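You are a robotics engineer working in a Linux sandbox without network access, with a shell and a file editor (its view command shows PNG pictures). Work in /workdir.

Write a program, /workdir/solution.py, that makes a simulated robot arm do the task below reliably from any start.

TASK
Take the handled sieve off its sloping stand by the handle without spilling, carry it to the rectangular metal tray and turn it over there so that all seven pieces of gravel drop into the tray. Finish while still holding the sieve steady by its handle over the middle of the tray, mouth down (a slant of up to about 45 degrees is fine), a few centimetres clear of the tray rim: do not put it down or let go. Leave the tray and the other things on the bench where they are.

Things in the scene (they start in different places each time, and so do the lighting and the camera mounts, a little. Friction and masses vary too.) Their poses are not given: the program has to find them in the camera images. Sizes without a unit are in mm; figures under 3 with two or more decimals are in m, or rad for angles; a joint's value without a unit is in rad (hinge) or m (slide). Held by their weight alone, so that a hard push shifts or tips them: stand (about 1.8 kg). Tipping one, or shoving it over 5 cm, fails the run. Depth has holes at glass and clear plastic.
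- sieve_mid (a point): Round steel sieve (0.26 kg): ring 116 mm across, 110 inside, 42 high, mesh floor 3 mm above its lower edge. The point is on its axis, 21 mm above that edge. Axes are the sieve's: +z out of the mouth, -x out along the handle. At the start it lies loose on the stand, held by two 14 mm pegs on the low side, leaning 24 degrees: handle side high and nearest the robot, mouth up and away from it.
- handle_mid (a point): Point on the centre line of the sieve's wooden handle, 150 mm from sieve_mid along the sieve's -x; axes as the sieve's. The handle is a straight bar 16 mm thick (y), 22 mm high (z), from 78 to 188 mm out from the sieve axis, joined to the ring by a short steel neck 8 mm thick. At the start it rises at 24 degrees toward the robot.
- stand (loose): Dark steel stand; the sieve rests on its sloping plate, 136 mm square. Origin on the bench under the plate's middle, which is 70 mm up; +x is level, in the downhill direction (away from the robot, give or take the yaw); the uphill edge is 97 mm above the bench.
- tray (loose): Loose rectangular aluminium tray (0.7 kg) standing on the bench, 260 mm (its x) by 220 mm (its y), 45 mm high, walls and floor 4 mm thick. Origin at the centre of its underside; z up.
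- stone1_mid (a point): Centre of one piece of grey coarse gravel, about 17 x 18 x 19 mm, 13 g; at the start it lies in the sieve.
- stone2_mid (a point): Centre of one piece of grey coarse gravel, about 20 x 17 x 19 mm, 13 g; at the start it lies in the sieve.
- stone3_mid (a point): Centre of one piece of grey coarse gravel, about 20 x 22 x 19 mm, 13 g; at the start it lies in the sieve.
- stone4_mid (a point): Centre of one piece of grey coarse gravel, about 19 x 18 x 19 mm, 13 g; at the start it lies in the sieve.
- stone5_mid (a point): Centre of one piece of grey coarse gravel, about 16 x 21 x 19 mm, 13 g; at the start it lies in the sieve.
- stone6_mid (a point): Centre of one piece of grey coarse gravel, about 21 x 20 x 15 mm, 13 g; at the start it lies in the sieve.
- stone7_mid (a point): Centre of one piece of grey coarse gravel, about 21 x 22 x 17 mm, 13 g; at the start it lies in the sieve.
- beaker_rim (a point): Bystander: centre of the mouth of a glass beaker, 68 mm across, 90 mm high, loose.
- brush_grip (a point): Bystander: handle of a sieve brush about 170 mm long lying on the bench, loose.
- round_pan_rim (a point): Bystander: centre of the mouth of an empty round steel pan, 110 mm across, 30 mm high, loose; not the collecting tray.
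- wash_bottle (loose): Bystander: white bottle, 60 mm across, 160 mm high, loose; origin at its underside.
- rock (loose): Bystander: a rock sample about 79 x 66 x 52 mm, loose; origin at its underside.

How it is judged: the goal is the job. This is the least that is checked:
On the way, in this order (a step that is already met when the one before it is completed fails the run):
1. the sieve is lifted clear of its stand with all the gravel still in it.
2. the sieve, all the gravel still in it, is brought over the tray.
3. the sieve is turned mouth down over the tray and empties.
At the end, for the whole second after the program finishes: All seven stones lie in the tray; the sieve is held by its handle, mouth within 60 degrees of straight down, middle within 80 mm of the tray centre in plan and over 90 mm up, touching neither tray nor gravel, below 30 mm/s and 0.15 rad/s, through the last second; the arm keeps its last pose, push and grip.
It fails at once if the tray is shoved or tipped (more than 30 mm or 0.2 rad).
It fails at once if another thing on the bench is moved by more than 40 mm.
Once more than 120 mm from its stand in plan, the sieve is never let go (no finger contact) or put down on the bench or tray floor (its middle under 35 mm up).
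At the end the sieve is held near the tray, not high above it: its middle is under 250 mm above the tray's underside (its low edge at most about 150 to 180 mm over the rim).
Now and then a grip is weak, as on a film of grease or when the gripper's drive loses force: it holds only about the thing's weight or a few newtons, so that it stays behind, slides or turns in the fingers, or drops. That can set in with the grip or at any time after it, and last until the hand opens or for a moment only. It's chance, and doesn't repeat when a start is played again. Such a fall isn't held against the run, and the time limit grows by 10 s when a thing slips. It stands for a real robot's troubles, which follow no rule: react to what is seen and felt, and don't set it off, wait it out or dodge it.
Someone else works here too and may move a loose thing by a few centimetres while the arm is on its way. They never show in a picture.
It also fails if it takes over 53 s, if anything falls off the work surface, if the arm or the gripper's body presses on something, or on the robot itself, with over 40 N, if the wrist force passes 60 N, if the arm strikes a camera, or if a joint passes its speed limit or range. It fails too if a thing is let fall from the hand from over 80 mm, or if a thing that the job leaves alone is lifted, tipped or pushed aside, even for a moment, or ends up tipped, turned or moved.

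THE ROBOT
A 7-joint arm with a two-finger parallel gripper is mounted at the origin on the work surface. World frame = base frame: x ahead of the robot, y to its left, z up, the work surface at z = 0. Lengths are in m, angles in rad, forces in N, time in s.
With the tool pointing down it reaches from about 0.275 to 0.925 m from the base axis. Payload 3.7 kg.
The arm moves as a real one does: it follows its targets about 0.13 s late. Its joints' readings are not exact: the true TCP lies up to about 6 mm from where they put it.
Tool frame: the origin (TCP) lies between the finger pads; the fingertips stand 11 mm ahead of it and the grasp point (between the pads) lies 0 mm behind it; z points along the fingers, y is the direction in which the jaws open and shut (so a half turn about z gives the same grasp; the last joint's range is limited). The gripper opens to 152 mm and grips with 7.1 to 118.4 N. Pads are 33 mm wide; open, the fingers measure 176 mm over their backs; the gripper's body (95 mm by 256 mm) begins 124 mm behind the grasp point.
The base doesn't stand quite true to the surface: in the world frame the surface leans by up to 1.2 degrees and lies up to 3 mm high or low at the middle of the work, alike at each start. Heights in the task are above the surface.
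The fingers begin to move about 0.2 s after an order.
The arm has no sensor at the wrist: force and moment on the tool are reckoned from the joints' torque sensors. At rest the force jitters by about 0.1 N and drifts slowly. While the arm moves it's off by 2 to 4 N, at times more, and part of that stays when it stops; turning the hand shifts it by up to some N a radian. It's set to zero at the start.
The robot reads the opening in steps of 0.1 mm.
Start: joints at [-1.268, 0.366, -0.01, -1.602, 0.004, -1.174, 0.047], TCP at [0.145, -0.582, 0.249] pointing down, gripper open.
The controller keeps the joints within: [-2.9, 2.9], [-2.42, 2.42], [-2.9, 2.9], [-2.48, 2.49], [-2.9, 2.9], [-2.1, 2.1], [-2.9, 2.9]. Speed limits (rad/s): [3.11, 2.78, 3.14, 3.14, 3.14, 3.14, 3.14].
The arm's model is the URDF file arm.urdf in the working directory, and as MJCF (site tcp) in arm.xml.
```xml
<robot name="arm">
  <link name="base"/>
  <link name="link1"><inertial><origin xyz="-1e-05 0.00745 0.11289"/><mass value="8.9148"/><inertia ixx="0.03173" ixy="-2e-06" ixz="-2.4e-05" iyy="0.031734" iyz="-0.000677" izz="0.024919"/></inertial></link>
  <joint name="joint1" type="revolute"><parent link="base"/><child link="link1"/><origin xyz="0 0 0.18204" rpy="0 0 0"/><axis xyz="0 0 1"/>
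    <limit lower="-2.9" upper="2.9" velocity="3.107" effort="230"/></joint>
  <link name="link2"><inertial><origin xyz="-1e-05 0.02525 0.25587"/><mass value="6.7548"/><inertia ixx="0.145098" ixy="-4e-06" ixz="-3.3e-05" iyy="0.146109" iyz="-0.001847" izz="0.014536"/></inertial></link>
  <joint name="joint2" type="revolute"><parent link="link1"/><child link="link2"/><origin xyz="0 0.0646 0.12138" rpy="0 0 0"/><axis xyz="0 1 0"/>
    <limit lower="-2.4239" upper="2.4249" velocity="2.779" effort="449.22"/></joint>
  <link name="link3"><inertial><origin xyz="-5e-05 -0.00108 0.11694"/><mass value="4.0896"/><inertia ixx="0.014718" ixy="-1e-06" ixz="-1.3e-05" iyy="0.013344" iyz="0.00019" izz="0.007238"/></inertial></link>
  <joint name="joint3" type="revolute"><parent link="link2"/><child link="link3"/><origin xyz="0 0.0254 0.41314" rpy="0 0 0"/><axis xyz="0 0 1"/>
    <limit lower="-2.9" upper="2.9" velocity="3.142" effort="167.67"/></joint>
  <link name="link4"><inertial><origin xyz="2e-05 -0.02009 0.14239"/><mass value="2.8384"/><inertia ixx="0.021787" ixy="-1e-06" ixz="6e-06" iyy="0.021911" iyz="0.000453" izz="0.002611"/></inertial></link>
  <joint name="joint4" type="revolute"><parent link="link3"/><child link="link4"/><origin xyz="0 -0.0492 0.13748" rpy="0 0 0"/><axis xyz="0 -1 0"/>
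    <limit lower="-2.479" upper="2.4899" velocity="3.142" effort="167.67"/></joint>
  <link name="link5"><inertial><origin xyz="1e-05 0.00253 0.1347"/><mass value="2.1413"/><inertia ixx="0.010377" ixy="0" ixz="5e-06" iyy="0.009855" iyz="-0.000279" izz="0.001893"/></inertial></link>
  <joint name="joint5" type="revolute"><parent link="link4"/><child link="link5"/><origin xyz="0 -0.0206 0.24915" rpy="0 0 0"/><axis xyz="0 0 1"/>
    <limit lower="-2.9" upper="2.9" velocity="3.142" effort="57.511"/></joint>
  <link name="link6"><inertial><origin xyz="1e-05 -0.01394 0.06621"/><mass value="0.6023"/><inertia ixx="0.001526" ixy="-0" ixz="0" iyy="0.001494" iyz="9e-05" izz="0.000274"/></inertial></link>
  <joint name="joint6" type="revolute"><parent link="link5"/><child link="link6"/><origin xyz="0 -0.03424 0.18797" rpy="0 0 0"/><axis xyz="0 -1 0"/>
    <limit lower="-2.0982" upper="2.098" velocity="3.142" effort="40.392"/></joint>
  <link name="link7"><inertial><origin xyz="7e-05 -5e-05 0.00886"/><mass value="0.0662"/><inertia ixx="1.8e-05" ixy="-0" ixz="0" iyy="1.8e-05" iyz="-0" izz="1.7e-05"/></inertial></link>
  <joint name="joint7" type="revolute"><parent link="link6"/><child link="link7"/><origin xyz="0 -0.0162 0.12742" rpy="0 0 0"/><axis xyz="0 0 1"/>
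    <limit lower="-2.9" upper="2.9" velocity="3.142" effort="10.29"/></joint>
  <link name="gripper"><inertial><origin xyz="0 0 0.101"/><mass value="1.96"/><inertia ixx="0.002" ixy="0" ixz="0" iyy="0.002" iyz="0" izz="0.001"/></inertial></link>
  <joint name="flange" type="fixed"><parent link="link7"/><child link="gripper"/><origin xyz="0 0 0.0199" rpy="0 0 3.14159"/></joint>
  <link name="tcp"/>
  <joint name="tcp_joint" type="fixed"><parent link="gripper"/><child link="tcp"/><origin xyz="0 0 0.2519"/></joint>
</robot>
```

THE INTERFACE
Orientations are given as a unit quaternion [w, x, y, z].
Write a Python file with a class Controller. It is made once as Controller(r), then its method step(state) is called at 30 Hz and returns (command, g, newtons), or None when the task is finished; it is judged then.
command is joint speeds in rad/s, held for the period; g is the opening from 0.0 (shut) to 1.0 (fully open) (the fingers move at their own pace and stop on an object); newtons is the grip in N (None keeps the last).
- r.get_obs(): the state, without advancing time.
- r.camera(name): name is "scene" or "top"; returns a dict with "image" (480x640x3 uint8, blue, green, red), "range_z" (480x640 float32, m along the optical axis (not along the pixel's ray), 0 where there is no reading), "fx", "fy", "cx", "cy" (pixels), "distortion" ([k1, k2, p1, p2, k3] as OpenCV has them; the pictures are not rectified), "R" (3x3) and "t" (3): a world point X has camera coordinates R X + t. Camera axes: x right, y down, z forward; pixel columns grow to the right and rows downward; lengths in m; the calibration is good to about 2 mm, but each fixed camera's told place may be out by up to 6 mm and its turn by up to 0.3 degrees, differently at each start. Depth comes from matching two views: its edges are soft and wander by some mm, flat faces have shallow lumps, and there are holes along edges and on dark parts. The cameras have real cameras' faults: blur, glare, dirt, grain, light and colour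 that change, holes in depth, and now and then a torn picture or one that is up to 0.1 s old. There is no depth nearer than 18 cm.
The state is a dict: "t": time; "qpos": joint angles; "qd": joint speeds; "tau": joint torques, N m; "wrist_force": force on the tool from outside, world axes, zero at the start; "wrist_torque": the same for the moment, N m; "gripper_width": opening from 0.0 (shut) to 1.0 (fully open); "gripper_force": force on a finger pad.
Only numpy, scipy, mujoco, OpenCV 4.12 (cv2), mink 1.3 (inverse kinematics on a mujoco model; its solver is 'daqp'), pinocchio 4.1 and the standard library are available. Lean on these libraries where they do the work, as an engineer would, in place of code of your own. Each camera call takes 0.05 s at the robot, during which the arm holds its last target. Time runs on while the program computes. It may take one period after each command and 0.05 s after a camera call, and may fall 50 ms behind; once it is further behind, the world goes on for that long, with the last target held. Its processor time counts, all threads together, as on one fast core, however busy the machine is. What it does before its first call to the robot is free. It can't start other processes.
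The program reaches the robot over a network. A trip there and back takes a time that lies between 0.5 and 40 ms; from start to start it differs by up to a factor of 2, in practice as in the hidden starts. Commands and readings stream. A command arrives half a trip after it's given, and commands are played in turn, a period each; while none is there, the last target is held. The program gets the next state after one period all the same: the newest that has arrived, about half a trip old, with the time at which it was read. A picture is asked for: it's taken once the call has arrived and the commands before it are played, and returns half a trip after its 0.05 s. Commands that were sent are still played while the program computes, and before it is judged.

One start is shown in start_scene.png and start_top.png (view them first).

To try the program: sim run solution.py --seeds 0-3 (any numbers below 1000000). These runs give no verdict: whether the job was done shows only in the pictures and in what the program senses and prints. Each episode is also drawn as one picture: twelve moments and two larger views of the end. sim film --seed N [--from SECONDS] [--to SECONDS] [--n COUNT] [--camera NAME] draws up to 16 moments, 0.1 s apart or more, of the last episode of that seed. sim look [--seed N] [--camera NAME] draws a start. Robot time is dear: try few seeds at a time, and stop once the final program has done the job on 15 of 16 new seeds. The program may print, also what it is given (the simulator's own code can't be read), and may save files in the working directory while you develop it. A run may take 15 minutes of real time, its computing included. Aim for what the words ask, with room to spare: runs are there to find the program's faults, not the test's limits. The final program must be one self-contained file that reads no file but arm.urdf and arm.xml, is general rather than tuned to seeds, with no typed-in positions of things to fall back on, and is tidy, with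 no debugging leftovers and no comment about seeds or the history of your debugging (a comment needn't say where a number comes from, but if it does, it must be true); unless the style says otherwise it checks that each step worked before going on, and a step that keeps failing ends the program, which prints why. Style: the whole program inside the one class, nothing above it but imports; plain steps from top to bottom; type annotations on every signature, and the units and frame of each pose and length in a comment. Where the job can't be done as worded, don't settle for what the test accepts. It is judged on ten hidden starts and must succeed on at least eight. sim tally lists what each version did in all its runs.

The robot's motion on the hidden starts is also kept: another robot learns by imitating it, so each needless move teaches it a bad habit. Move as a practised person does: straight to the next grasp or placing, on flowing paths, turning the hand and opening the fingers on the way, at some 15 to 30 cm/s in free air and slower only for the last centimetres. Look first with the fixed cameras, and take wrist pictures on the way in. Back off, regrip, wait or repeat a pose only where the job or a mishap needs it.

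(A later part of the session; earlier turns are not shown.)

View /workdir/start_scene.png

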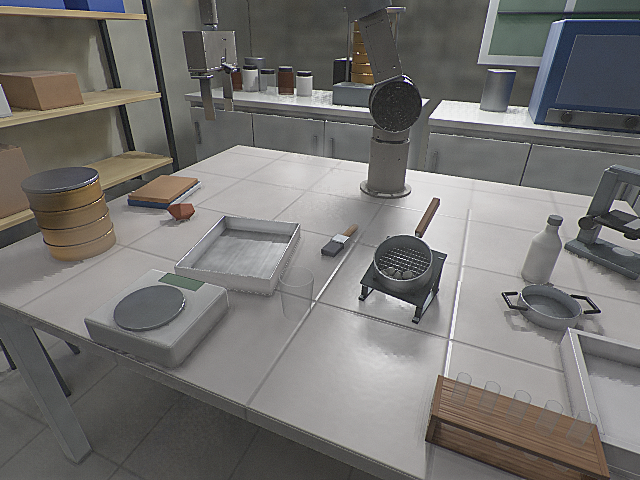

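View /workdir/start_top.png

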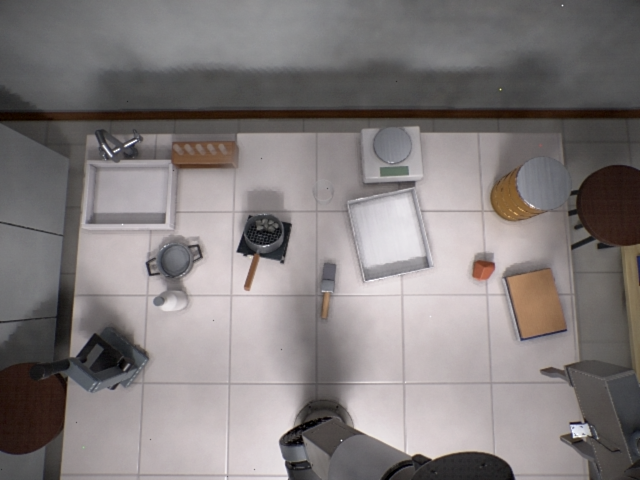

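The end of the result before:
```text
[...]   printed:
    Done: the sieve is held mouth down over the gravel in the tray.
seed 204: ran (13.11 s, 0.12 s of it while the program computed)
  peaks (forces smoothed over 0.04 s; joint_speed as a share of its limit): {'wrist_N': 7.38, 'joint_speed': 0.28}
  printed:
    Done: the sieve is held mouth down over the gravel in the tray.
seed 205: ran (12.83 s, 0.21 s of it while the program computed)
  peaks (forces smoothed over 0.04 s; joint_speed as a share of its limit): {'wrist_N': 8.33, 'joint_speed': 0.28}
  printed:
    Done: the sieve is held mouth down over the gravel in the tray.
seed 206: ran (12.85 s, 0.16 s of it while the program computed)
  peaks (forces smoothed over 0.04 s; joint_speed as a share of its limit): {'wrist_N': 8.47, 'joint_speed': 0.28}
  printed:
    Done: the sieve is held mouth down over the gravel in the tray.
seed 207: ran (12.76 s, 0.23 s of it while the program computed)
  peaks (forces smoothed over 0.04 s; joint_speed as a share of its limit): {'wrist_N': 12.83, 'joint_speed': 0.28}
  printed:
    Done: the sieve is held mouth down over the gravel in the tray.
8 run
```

```bash
cd /workdir; sim run solution.py --seeds 208-215 | cut -c1-200 | grep -v drawn; sed -i 's/^    left=.*/    left=top[300:440,30:130].mean()>top[300:440,130:230].mean()*0 and (top[250:400,60:200].mean()>top[200:350,310:450].mean()-8)/' dev/ends.py; ls pics/film_*_2[01]?.png; python3 - <<'E'
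import cv2,numpy as np,glob
fs=sorted(glob.glob('/workdir/pics/film_*_2[01]?.png'),key=lambda f:f[-7:])
for k in range(4):
    rows=[]
    for f in fs[4*k:4*k+4]:
        im=cv2.imread(f);top=im[675:,:600];sc=im[675:,600:]
        r=np.hstack([cv2.resize(top[150:285,160:440],(933,450),interpolation=cv2.INTER_CUBIC),cv2.resize(sc[180:350,120:490],(980,450),interpolation=cv2.INTER_CUBIC)]);cv2.putText(r,f[-7:-4],(5,25),0,.9,(0,0,255),2);rows.append(r)
    cv2.imwrite(f'/workdir/pics/f{k}.png',np.vstack(rows))
E
```

View /workdir/pics/f0.png

View /workdir/pics/f1.png

View /workdir/pics/f2.png

View /workdir/pics/f3.png

```text
seed 208: ran (13.39 s, 0.27 s of it while the program computed)
  peaks (forces smoothed over 0.04 s; joint_speed as a share of its limit): {'wrist_N': 11.36, 'joint_speed': 0.28}
  printed:
    At 9.7 s: the grip has gone weak
    Done: the sieve is held mouth down over the gravel in the tray.
seed 209: ran (11.23 s, 0.24 s of it while the program computed)
  peaks (forces smoothed over 0.04 s; joint_speed as a share of its limit): {'wrist_N': 6.69, 'joint_speed': 0.37}
  printed:
    Done: the sieve is held mouth down over the gravel in the tray.
seed 210: ran (11.12 s, 0.23 s of it while the program computed)
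  peaks (forces smoothed over 0.04 s; joint_speed as a share of its limit): {'wrist_N': 8.92, 'joint_speed': 0.28}
  printed:
    Done: the sieve is held mouth down over the gravel in the tray.
seed 211: ran (12.49 s, 0.23 s of it while the program computed)
  peaks (forces smoothed over 0.04 s; joint_speed as a share of its limit): {'wrist_N': 17.3, 'joint_speed': 0.28}
  printed:
    Done: the sieve is held mouth down over the gravel in the tray.
seed 212: ran (12.46 s, 0.23 s of it while the program computed)
  peaks (forces smoothed over 0.04 s; joint_speed as a share of its limit): {'wrist_N': 4.87, 'joint_speed': 0.28}
  printed:
    At 3.8 s: the grip has gone weak
    Done: the sieve is held mouth down over the gravel in the tray.
seed 213: ran (11.65 s, 0.19 s of it while the program computed)
  peaks (forces smoothed over 0.04 s; joint_speed as a share of its limit): {'wrist_N': 6.96, 'joint_speed': 0.28}
  printed:
    At 5.0 s: the grip has gone weak
    Done: the sieve is held mouth down over the gravel in the tray.
seed 214: ran (12.51 s, 0.25 s of it while the program computed)
  peaks (forces smoothed over 0.04 s; joint_speed as a share of its limit): {'wrist_N': 13.05, 'joint_speed': 0.37}
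  printed:
    Done: the sieve is held mouth down over the gravel in the tray.
seed 215: ran (12.64 s, 0.28 s of it while the program computed)
  peaks (forces smoothed over 0.04 s; joint_speed as a share of its limit): {'wrist_N': 6.77, 'joint_speed': 0.36}
  printed:
    Done: the sieve is held mouth down over the gravel in the tray.
8 run
pics/film_48_200.png
pics/film_48_201.png
pics/film_48_202.png
pics/film_48_203.png
pics/film_48_204.png
pics/film_48_205.png
pics/film_48_206.png
pics/film_48_207.png
pics/film_56_208.png
pics/film_56_209.png
pics/film_56_210.png
pics/film_56_211.png
pics/film_56_212.png
pics/film_56_213.png
pics/film_56_214.png
pics/film_56_215.png
```

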